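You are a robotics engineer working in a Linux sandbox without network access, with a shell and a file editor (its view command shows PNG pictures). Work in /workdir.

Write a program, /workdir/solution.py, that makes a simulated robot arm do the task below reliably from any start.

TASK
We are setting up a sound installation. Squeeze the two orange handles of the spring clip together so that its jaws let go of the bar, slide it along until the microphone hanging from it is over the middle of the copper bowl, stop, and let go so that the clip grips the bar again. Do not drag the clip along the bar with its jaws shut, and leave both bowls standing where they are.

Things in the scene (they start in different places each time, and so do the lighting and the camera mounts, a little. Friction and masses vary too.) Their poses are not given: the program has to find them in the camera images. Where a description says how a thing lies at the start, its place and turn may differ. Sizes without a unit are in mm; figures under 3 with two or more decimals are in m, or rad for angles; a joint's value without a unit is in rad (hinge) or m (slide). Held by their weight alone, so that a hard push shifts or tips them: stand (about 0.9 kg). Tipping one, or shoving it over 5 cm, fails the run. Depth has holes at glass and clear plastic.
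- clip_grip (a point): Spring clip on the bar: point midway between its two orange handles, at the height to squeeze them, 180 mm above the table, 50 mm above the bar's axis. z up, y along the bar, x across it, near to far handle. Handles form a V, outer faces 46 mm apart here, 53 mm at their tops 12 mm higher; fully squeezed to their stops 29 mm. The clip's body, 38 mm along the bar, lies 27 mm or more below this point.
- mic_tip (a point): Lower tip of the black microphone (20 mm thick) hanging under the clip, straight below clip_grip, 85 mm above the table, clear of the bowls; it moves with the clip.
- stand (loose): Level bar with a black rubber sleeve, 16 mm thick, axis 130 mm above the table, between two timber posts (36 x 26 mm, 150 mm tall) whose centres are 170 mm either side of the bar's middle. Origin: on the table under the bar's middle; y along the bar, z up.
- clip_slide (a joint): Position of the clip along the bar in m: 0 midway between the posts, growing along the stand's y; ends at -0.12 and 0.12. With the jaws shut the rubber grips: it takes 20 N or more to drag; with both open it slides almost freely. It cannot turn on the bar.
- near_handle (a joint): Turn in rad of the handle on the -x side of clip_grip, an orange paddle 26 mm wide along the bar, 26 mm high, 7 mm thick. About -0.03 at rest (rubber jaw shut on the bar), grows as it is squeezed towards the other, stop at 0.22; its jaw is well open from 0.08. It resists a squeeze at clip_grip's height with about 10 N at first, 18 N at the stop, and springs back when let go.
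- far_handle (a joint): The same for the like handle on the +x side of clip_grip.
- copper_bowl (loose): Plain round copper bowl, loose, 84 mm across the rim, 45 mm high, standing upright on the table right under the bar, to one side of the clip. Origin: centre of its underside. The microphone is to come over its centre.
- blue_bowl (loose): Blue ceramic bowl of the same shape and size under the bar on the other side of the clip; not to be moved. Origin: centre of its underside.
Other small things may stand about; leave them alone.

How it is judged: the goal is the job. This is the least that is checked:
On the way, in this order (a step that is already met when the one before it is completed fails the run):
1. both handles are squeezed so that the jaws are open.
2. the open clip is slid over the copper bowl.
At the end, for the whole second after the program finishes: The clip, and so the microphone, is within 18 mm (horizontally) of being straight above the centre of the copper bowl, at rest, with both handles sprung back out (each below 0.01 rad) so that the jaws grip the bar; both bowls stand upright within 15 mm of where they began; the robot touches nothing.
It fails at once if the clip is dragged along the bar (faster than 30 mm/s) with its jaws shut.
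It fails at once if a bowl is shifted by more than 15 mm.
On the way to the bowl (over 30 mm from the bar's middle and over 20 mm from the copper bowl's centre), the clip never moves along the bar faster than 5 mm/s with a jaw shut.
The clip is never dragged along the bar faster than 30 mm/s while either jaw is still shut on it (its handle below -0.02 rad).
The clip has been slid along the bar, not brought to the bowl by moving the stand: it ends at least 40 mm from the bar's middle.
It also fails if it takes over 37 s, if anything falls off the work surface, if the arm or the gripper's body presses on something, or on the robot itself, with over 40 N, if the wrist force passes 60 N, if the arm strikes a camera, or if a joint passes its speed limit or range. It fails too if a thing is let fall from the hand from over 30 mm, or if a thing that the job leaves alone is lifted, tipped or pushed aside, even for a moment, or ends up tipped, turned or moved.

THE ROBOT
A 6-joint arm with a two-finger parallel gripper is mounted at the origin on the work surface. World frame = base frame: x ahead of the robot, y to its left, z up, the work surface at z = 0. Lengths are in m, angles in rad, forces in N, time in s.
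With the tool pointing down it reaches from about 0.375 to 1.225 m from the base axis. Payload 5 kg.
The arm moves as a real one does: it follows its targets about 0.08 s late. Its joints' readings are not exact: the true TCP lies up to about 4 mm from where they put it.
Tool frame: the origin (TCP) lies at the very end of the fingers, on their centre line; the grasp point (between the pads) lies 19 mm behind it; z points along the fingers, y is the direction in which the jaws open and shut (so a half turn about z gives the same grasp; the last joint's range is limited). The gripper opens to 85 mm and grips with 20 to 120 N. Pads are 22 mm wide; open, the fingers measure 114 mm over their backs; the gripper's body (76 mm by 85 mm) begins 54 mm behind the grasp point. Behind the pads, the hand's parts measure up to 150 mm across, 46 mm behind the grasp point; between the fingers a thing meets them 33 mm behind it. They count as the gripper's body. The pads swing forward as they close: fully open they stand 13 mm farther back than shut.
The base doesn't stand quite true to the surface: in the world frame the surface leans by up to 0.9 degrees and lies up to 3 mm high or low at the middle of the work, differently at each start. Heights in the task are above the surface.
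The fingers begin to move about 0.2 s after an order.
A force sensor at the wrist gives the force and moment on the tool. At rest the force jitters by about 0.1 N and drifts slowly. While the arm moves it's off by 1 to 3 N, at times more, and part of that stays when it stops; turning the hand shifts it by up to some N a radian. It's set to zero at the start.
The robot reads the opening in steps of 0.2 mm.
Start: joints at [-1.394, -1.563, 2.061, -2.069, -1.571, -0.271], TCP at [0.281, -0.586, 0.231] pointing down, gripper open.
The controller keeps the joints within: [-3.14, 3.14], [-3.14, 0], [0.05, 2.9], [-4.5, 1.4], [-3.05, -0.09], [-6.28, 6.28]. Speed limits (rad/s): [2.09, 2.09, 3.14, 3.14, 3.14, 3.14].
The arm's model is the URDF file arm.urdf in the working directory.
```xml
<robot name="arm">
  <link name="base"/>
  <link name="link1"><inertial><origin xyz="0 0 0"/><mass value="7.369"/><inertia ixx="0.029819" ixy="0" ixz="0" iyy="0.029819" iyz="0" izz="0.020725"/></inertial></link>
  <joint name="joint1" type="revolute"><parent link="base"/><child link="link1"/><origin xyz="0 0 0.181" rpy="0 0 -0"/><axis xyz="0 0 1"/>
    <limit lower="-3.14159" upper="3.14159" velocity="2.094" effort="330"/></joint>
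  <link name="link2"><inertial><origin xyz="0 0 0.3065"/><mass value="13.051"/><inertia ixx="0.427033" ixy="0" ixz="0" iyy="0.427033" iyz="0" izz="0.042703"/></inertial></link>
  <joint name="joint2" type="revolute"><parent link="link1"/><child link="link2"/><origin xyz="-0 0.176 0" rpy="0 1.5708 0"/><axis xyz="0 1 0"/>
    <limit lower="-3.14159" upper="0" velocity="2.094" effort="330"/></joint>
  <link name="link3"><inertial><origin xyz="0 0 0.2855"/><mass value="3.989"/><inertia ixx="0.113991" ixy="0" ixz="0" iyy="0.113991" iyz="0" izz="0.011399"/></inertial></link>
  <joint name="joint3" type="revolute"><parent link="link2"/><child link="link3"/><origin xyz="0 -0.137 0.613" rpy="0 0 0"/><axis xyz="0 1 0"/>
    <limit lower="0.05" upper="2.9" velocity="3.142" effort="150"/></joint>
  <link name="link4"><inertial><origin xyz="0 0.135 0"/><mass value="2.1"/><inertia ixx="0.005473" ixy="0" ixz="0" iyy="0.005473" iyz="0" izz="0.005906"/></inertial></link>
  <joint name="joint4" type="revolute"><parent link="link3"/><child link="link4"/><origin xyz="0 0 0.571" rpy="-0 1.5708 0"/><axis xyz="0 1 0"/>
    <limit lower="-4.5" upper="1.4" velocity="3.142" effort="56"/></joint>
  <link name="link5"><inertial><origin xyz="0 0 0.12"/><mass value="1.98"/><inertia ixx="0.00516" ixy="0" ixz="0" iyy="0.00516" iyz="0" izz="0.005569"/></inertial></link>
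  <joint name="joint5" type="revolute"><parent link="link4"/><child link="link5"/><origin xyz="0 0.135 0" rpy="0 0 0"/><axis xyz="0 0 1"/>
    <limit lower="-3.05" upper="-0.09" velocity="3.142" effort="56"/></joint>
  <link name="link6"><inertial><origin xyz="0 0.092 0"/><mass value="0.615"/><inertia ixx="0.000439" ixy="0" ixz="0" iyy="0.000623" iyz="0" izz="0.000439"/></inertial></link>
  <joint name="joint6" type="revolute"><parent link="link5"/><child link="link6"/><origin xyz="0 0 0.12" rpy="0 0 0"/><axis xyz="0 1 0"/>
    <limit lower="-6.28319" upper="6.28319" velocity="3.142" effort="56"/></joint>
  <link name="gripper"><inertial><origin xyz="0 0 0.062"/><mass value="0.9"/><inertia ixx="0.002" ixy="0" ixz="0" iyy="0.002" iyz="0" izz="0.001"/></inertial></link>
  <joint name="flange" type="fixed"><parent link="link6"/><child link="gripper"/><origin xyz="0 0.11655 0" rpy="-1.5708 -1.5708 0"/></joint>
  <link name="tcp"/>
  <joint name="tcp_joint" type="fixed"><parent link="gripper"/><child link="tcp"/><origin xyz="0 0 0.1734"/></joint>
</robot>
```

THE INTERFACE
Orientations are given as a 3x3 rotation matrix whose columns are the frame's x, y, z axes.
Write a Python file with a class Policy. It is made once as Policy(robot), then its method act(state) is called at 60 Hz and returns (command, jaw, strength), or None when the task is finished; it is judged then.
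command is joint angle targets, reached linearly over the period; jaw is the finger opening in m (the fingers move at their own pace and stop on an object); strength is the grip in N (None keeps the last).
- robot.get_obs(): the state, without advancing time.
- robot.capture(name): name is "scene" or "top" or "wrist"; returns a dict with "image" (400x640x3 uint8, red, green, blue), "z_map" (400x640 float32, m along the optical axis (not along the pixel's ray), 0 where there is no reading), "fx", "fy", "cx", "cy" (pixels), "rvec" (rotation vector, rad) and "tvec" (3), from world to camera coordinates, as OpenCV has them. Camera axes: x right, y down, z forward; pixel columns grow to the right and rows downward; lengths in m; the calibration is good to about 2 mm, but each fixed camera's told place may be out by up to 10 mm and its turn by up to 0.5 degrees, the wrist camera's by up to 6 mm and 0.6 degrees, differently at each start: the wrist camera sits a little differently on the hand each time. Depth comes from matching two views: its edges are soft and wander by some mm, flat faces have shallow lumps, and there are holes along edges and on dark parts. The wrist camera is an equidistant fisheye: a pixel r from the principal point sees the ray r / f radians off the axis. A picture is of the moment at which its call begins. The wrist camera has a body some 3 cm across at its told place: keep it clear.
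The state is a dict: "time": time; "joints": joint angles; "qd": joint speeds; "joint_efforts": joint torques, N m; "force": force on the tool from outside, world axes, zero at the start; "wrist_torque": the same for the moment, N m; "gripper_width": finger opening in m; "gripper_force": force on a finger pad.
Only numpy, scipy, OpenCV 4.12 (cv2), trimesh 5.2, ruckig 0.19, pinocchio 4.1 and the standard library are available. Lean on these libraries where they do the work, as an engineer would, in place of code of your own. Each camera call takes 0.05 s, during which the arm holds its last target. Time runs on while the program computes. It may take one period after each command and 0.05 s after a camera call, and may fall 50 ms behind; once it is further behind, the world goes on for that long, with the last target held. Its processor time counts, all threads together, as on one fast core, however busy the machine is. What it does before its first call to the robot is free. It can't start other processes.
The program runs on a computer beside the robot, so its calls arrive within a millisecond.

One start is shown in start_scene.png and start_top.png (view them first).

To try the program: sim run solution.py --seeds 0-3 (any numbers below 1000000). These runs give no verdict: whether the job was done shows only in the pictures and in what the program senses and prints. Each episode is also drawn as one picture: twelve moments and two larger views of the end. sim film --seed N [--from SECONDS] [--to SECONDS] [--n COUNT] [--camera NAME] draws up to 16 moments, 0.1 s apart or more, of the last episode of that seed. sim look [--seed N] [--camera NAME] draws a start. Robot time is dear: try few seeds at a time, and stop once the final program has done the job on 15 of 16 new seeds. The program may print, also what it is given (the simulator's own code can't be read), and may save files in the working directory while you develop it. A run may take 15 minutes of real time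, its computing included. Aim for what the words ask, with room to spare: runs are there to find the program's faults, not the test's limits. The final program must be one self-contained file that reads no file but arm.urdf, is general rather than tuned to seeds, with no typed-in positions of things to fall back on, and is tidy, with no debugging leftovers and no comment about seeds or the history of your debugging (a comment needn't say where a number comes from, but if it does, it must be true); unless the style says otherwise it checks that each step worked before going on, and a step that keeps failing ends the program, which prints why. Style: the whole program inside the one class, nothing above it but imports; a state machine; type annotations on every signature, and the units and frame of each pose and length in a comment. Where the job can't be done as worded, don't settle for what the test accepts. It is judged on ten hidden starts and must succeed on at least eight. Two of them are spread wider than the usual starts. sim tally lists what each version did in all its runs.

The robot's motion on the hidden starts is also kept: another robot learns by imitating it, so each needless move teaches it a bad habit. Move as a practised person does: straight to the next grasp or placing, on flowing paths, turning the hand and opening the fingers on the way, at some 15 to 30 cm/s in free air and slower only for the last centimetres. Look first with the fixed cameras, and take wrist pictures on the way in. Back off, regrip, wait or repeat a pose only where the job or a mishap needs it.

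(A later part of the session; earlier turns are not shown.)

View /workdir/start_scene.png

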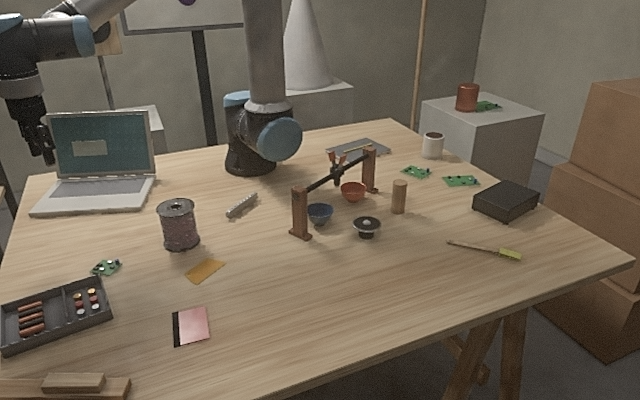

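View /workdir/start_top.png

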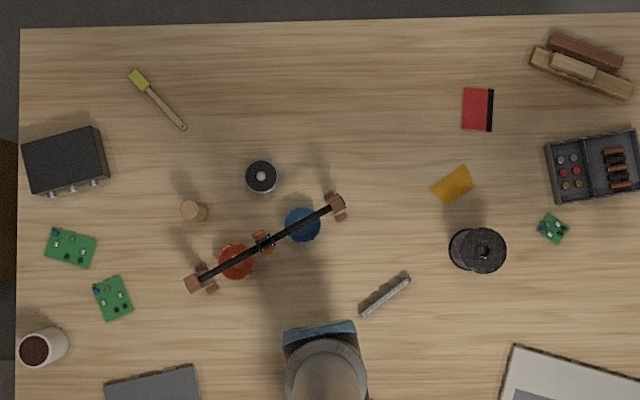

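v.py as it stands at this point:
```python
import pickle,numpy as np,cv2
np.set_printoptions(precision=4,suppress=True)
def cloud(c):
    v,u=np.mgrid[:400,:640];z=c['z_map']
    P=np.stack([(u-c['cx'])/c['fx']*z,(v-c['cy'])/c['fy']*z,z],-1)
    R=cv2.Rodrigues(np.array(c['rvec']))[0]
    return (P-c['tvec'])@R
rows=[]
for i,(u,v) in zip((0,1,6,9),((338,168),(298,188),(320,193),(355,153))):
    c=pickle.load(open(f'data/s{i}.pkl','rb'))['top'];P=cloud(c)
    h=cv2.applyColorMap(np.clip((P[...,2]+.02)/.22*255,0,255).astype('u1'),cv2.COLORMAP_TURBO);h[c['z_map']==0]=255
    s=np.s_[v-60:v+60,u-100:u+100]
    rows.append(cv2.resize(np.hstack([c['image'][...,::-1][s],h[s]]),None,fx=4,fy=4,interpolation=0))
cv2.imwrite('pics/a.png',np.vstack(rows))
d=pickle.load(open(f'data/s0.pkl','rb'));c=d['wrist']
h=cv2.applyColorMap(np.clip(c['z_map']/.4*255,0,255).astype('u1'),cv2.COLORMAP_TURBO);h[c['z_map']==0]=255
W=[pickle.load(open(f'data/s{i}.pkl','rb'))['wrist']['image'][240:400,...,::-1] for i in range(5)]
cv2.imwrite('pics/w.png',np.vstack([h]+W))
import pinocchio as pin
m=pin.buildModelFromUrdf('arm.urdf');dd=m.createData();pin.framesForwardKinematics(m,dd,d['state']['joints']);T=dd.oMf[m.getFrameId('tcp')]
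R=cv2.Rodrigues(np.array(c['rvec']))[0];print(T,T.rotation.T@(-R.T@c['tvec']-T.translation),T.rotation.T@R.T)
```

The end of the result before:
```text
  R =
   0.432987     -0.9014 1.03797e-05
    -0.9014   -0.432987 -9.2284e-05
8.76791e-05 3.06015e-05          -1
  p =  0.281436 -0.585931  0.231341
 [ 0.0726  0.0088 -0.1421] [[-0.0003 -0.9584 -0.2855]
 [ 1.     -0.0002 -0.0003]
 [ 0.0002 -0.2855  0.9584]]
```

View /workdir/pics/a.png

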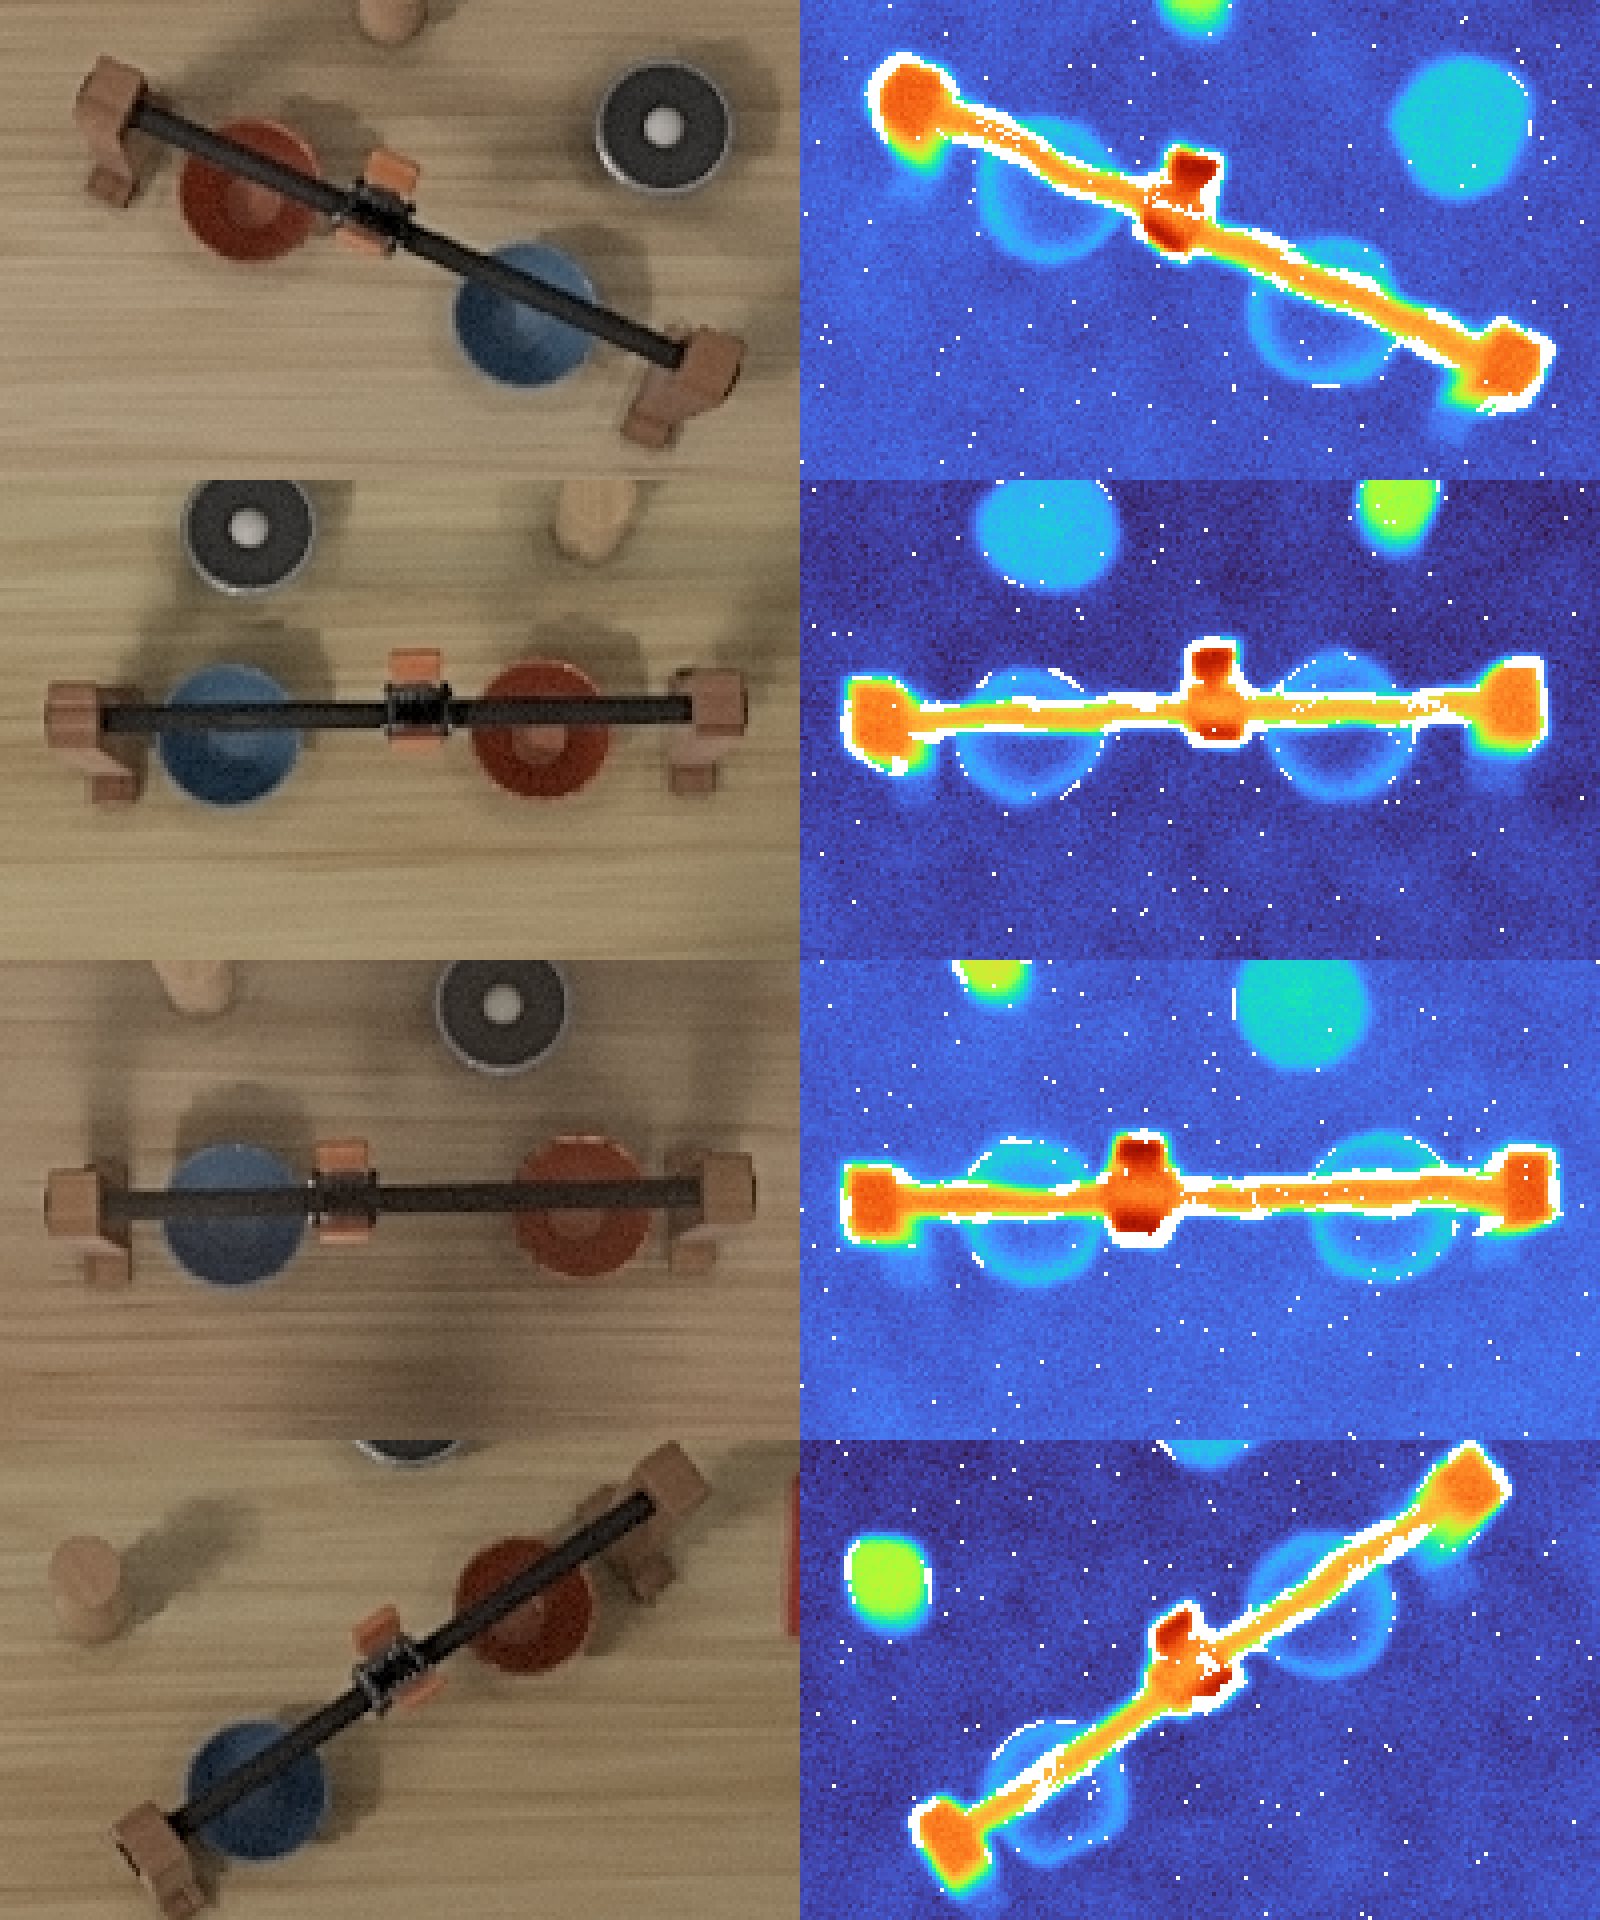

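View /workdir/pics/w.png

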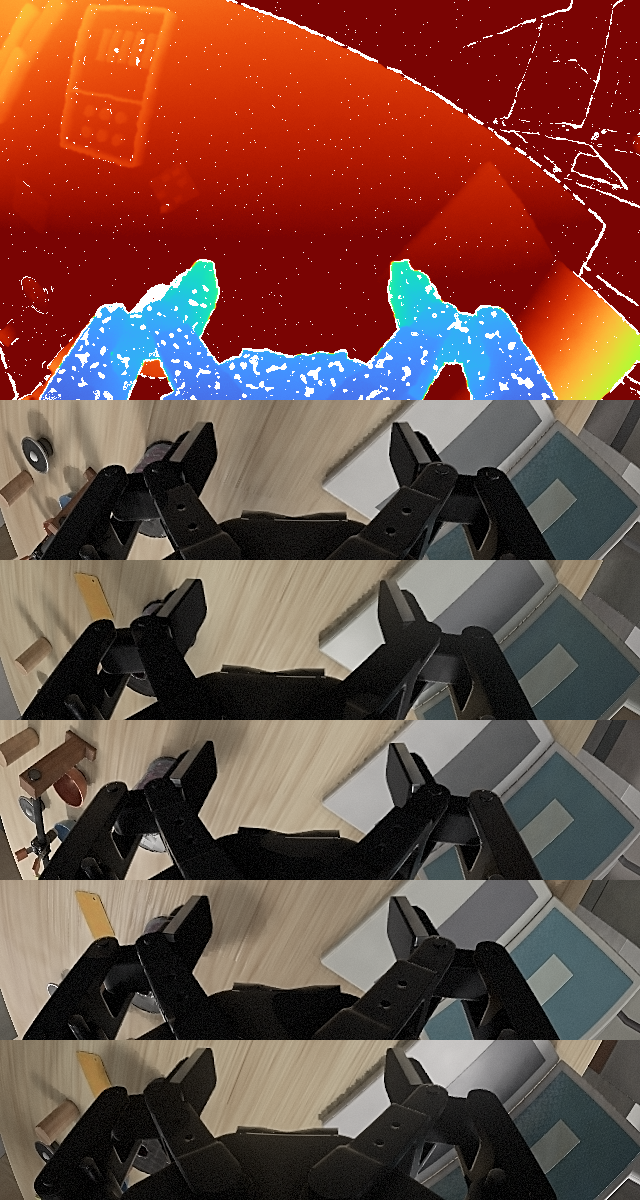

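```bash
cd /workdir; cat > per.py <<'E'
import numpy as np, cv2
from scipy.optimize import least_squares
from scipy.ndimage import map_coordinates
def unit(v): return v/np.linalg.norm(v,axis=-1,keepdims=True)
def mkview(c,fish=False):
    v=dict(c);v['fisheye']=fish;v['R']=cv2.Rodrigues(np.asarray(c['rvec'],float))[0];v['eye']=-v['R'].T@np.asarray(c['tvec']);return v
def project(v,p):
    c=(p-v['eye'])@v['R'].T
    if v['fisheye']:
        r=np.hypot(c[...,0],c[...,1])+1e-12;s=np.arctan2(r,c[...,2])/r
    else: s=1/c[...,2]
    return c[...,:2]*s[...,None]*[v['fx'],v['fy']]+[v['cx'],v['cy']]
def cloud(v,step=1):
    z=v['z_map'][::step,::step]
    r,c=np.nonzero(z>0);z=z[r,c]
    x=(c*step-v['cx'])/v['fx'];y=(r*step-v['cy'])/v['fy']
    if v['fisheye']:
        a=np.hypot(x,y)+1e-9;s=np.tan(a)/a;x=x*s;y=y*s
    return np.stack([x*z,y*z,z],1)@v['R']+v['eye']
def table(P):
    A=np.c_[P[:,:2],np.ones(len(P))];k=np.array([0,0,np.median(P[abs(P[:,2])<.04,2])])
    for band in(.02,.008,.004):
        m=abs(A@k-P[:,2])<band;k=np.linalg.lstsq(A[m],P[m,2],rcond=None)[0]
    n=np.array([-k[0],-k[1],1]);return np.r_[n,-k[2]]/np.linalg.norm(n)
E
cat > probe2.py <<'E'
import numpy as np, pickle, hashlib, pinocchio as pin
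exec(open('per.py').read())
class Policy:
    def __init__(s, robot):
        s.r=robot;s.m=pin.buildModelFromUrdf('arm.urdf');s.d=s.m.createData();s.f=s.m.getFrameId('tcp');s.g=s.run()
    def fk(s,q):
        pin.framesForwardKinematics(s.m,s.d,q);return s.d.oMf[s.f].copy()
    def act(s, st): s.st=st;return next(s.g,None)
    def move(s,p,R,T):
        A=s.fk(s.q);w=pin.log3(A.rotation.T@R)
        for u in np.linspace(0,1,int(T*60)):
            u=u**3*(10-15*u+6*u*u);G=pin.SE3(A.rotation@pin.exp3(w*u),A.translation*(1-u)+u*p)
            for _ in range(3):
                e=pin.log6(s.fk(s.q).actInv(G)).vector;s.q=s.q+np.linalg.solve(pin.computeFrameJacobian(s.m,s.d,s.q,s.f),e)
            yield s.q,.085,40
    def run(s):
        d={n:s.r.capture(n) for n in ("top","scene","wrist")};d['state']=s.st;s.q=s.st['joints'].copy()
        P=cloud(mkview(d['top']));pl=table(P[::20]);h=P@pl[:3]+pl[3]
        c=np.median(P[(h>.17)&(h<.2)&(P[:,0]>.38)&(abs(P[:,1])<.3)],0)
        B=P[(h>.125)&(h<.145)&(np.linalg.norm(P[:,:2]-c[:2],axis=1)<.14)];a=np.linalg.svd((B-B.mean(0))[:,:2],full_matrices=False)[2][0];a=np.r_[a*-np.sign(a[1]),0]
        c=B.mean(0)+a*((c-B.mean(0))@a);R=np.c_[a,np.cross([0,0,-1],a),[0,0,-1]];d['w']=[]
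        for z,T in((.29,2.5),(.25,.5),(.215,.5)):
            yield from s.move(np.r_[c[:2],z],R,T)
            d['w'].append((s.st,s.r.capture('wrist')))
        k=hashlib.md5(np.asarray(d['top']['tvec']).tobytes()).hexdigest()[:6]
        pickle.dump(d,open(f'data/a_{k}.pkl','wb'));print(k,c,pl)
E
sim run probe2.py --seeds 0-2;sim run probe2.py --seeds 10; cat > v.py <<'E'
import pickle,numpy as np,cv2,glob
rows=[]
for f in sorted(glob.glob('data/a_*')):
    d=pickle.load(open(f,'rb'));c=d['w'][2][1]
    h=cv2.applyColorMap(np.clip((c['z_map']-.1)/.2*255,0,255).astype('u1'),cv2.COLORMAP_TURBO);h[c['z_map']==0]=255
    rows.append(np.hstack([d['w'][0][1]['image'][...,::-1],c['image'][...,::-1],h]))
cv2.imwrite('pics/a.png',np.vstack(rows))
E
python3 v.py
```

View /workdir/pics/a.png

```text
seed 0: ran (5.1 s)
  peaks (forces smoothed over 0.04 s; joint_speed as a share of its limit): {'wrist_N': 1.34, 'joint_speed': 0.5}
  printed:
    14bab2 [ 0.61620492 -0.00766844  0.1362591 ] [ 0.00258808 -0.00949658  0.99995156 -0.00326562]
seed 1: ran (5.1 s)
  peaks (forces smoothed over 0.04 s; joint_speed as a share of its limit): {'wrist_N': 1.33, 'joint_speed': 0.52}
  printed:
    8f1cb8 [0.56066206 0.07330703 0.12862459] [ 0.01541209 -0.00656507  0.99985967 -0.00257986]
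seed 2: ran (5.1 s)
  peaks (forces smoothed over 0.04 s; joint_speed as a share of its limit): {'wrist_N': 1.33, 'joint_speed': 0.37}
  printed:
    af5d64 [ 0.6045393  -0.099343    0.14456077] [-0.00611854 -0.01140274  0.99991627 -0.00740962]
seed 0 drawn, picture: /workdir/pics/film_15_0.png
seed 1 drawn, picture: /workdir/pics/film_15_1.png
seed 2 drawn, picture: /workdir/pics/film_15_2.png
3 run
seed 10: ran (5.1 s)
  peaks (forces smoothed over 0.04 s; joint_speed as a share of its limit): {'wrist_N': 1.32, 'joint_speed': 0.47}
  printed:
    a8d4b5 [ 0.54828488 -0.03344029  0.13538331] [ 0.01288495 -0.01180705  0.99984727 -0.00853897]
seed 10 drawn, picture: /workdir/pics/film_16_10.png
1 run
```

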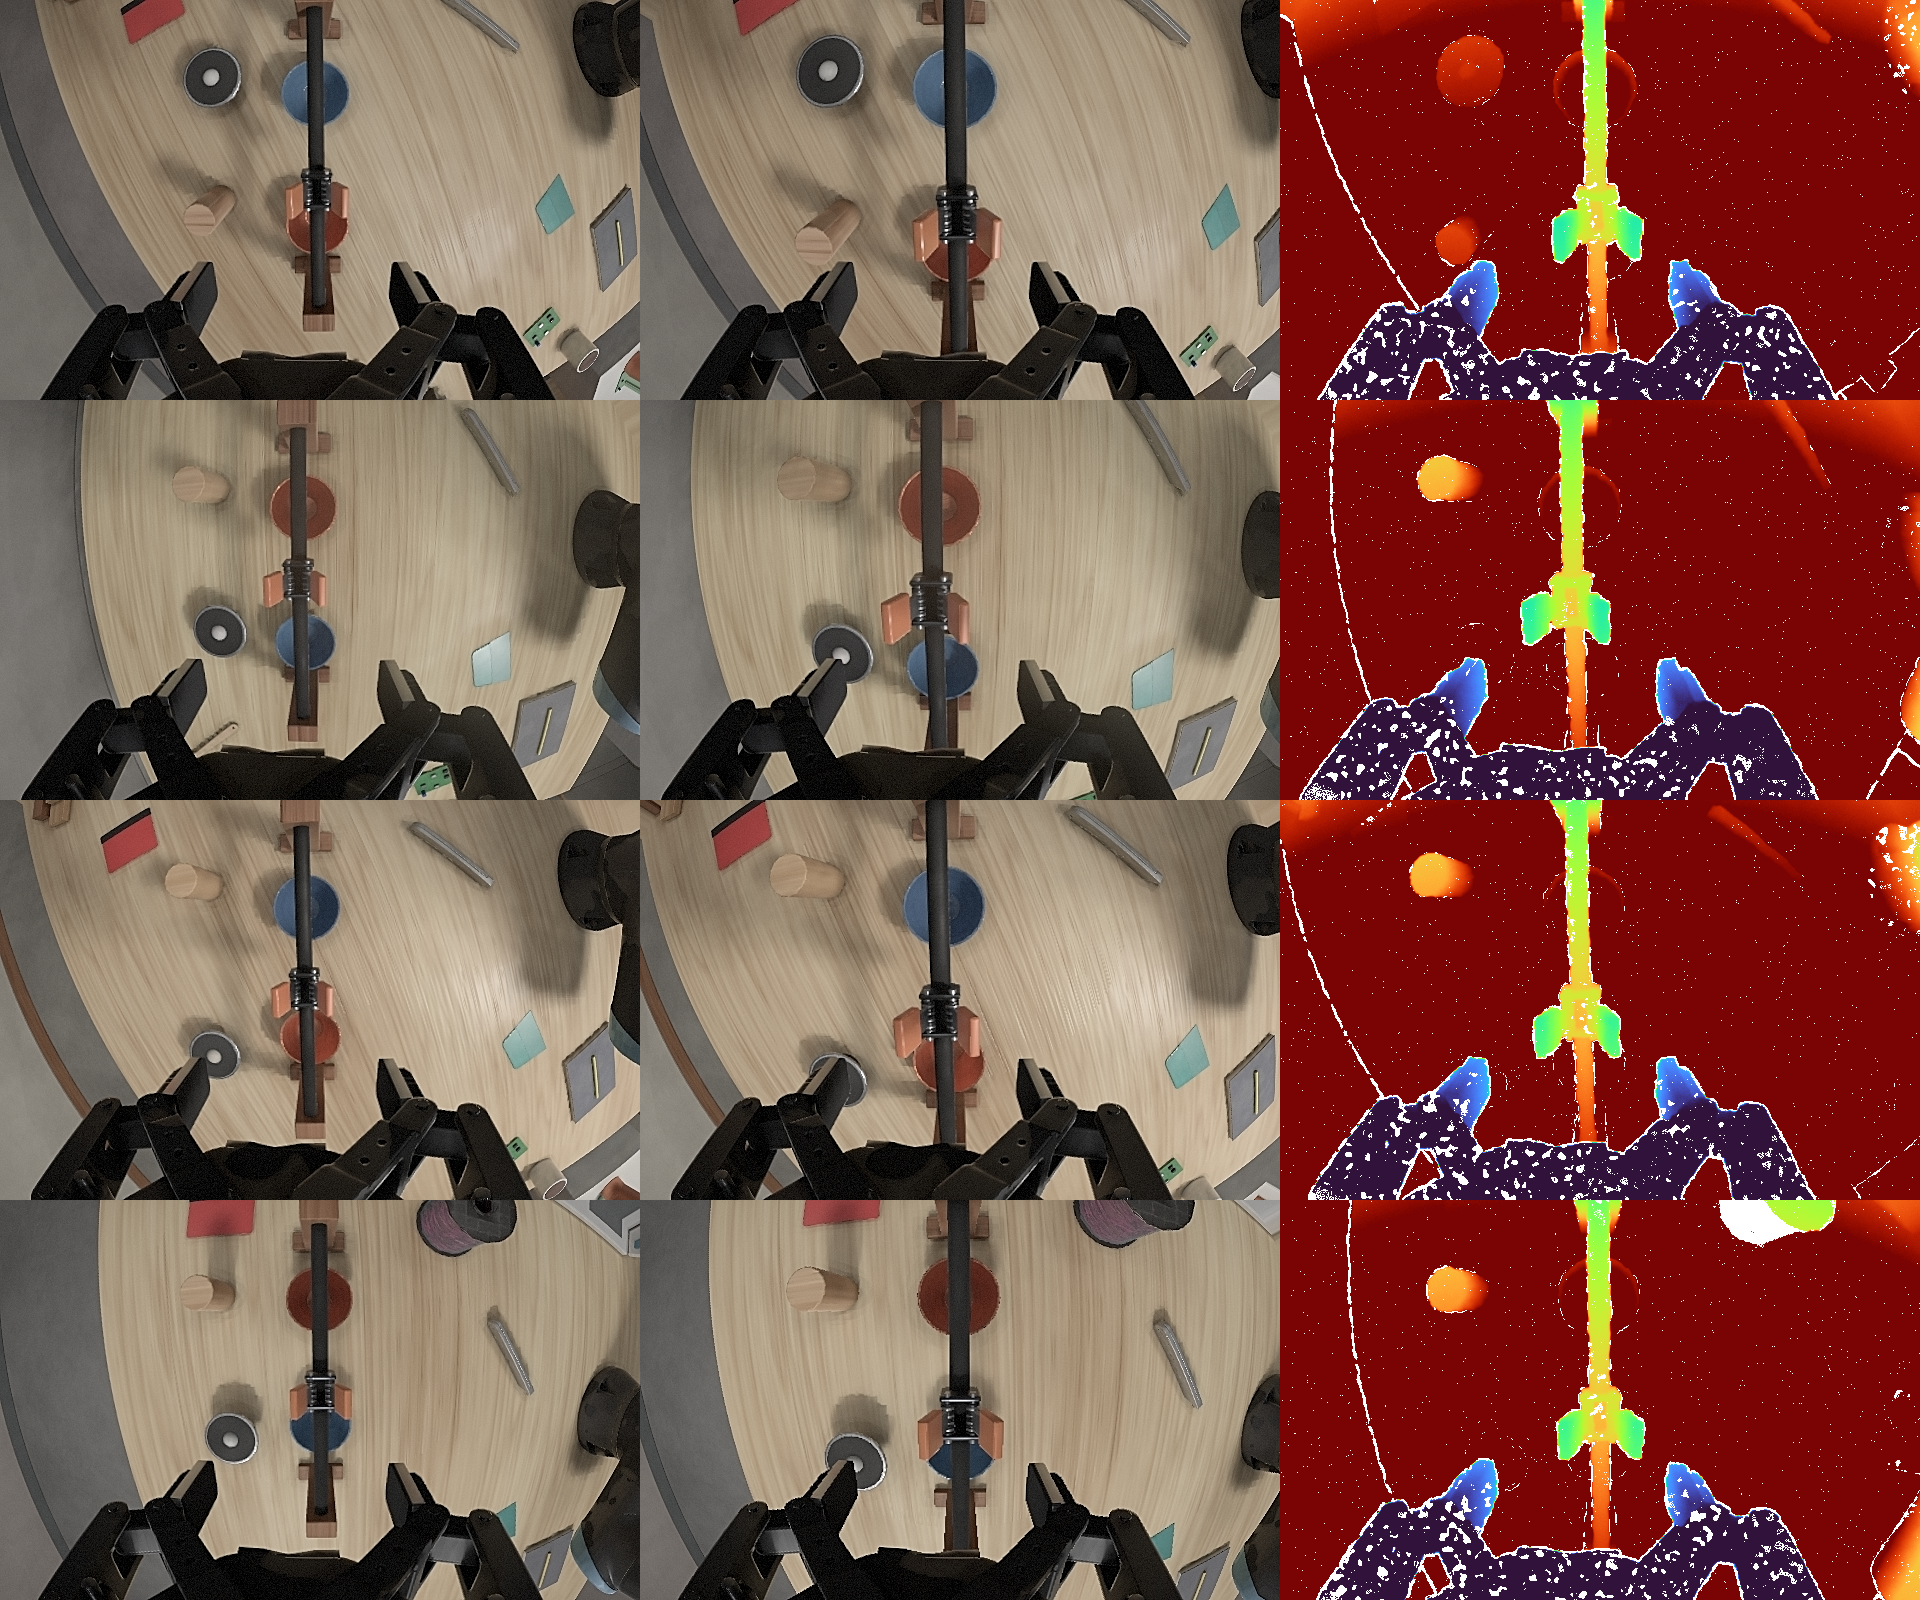

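```bash
cd /workdir; cat > v.py <<'E'
import pickle,glob,pinocchio as pin
from per import *
np.set_printoptions(precision=4,suppress=True)
m=pin.buildModelFromUrdf('arm.urdf');dd=m.createData()
def fk(q): pin.framesForwardKinematics(m,dd,q);return dd.oMf[m.getFrameId('tcp')].copy()
def sc(x,y,cx,cy,w=480,h=320):
    im=np.full((h,w,3),255,'u1')
    for g in range(-300,300,10):
        cv2.line(im,(int(w/2+(g-cx)*4),0),(int(w/2+(g-cx)*4),h),(0,0,255) if g==cx else (220,)*3);cv2.line(im,(0,int(h/2-(g-cy)*4)),(w,int(h/2-(g-cy)*4)),(0,0,255) if g==cy else (220,)*3)
    u=(w/2+(x*1e3-cx)*4).astype(int);v=(h/2-(y*1e3-cy)*4).astype(int);k=(u>=0)&(u<w)&(v>=0)&(v<h);im[v[k],u[k]]=0;return im
rows=[];z=[]
for f in sorted(glob.glob('data/a_*')):
    d=pickle.load(open(f,'rb'))
    for n in('top','scene'):
        P=cloud(mkview(d[n]),4);print(n,table(P[np.hypot(P[:,0]-.55,P[:,1])<.45]))
    for st,c in d['w']:
        v=mkview(c,True);P=cloud(v);T=fk(st['joints']);pl=table(P[np.linalg.norm((P-T.translation)[:,:2],axis=1)<.3][::10]);Q=(P-T.translation)@T.rotation;h=P@pl[:3]+pl[3]
        print(pl,T.rotation.T@(v['eye']-T.translation))
    k=(h>.12)&(h<.21)
    rows.append(np.hstack([sc(Q[:,1],Q[:,2],0,-20),sc(Q[:,0],Q[:,2],0,-20),sc(Q[k,1],h[k],0,170),sc(Q[k,0],h[k],0,170)]))
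    v=mkview(d['wrist'],True);T=fk(d['state']['joints']);im=cv2.resize(np.sqrt(v['image'][245:345,160:450,::-1]/255)*255,None,fx=5,fy=5).astype('u1')
    for s in(-1,1):
        p=np.array([[.011,s*.05,-.013],[.011,s*.0427,-.013],[-.011,s*.0427,-.013],[-.011,s*.0427,-.05]])
        uv=(project(v,p@T.rotation.T+T.translation)-[160,245]+.5)*5;cv2.polylines(im,[uv.astype('i4')],0,(0,0,255))
    z.append(im)
cv2.imwrite('pics/a.png',np.vstack(rows));cv2.imwrite('pics/w.png',np.vstack(z))
E
python3 v.py
```

View /workdir/pics/a.png

View /workdir/pics/w.png

```text
top [ 0.0025 -0.0099  0.9999 -0.0031]
scene [ 0.0067 -0.0135  0.9999 -0.0148]
[-0.0098  0.0002  1.      0.0006] [ 0.0726  0.0088 -0.1421]
[-0.0098  0.0003  1.      0.0005] [ 0.0726  0.0088 -0.1421]
[-0.0098  0.0002  1.      0.0005] [ 0.0726  0.0088 -0.1421]
top [ 0.0153 -0.0065  0.9999 -0.0025]
scene [ 0.0114 -0.0031  0.9999  0.0003]
[ 0.0075  0.0049  1.     -0.0078] [ 0.0726  0.0088 -0.1421]
[ 0.0074  0.0047  1.     -0.0077] [ 0.0726  0.0088 -0.1421]
[ 0.0075  0.0048  1.     -0.0076] [ 0.0726  0.0088 -0.1421]
top [ 0.0127 -0.012   0.9998 -0.0083]
scene [ 0.0055 -0.0078  1.     -0.0054]
[ 0.0045  0.0033  1.     -0.0018] [ 0.0726  0.0088 -0.1421]
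[ 0.0043  0.0033  1.     -0.0018] [ 0.0726  0.0088 -0.1421]
[ 0.0046  0.0034  1.     -0.0019] [ 0.0726  0.0088 -0.1421]
top [-0.0055 -0.0112  0.9999 -0.0076]
scene [-0.0026 -0.0178  0.9998  0.005 ]
[ 0.0013 -0.0023  1.     -0.0007] [ 0.0725  0.0088 -0.1421]
[ 0.0012 -0.0025  1.     -0.0007] [ 0.0725  0.0088 -0.1421]
[ 0.0013 -0.0026  1.     -0.0007] [ 0.0725  0.0088 -0.1421]
```

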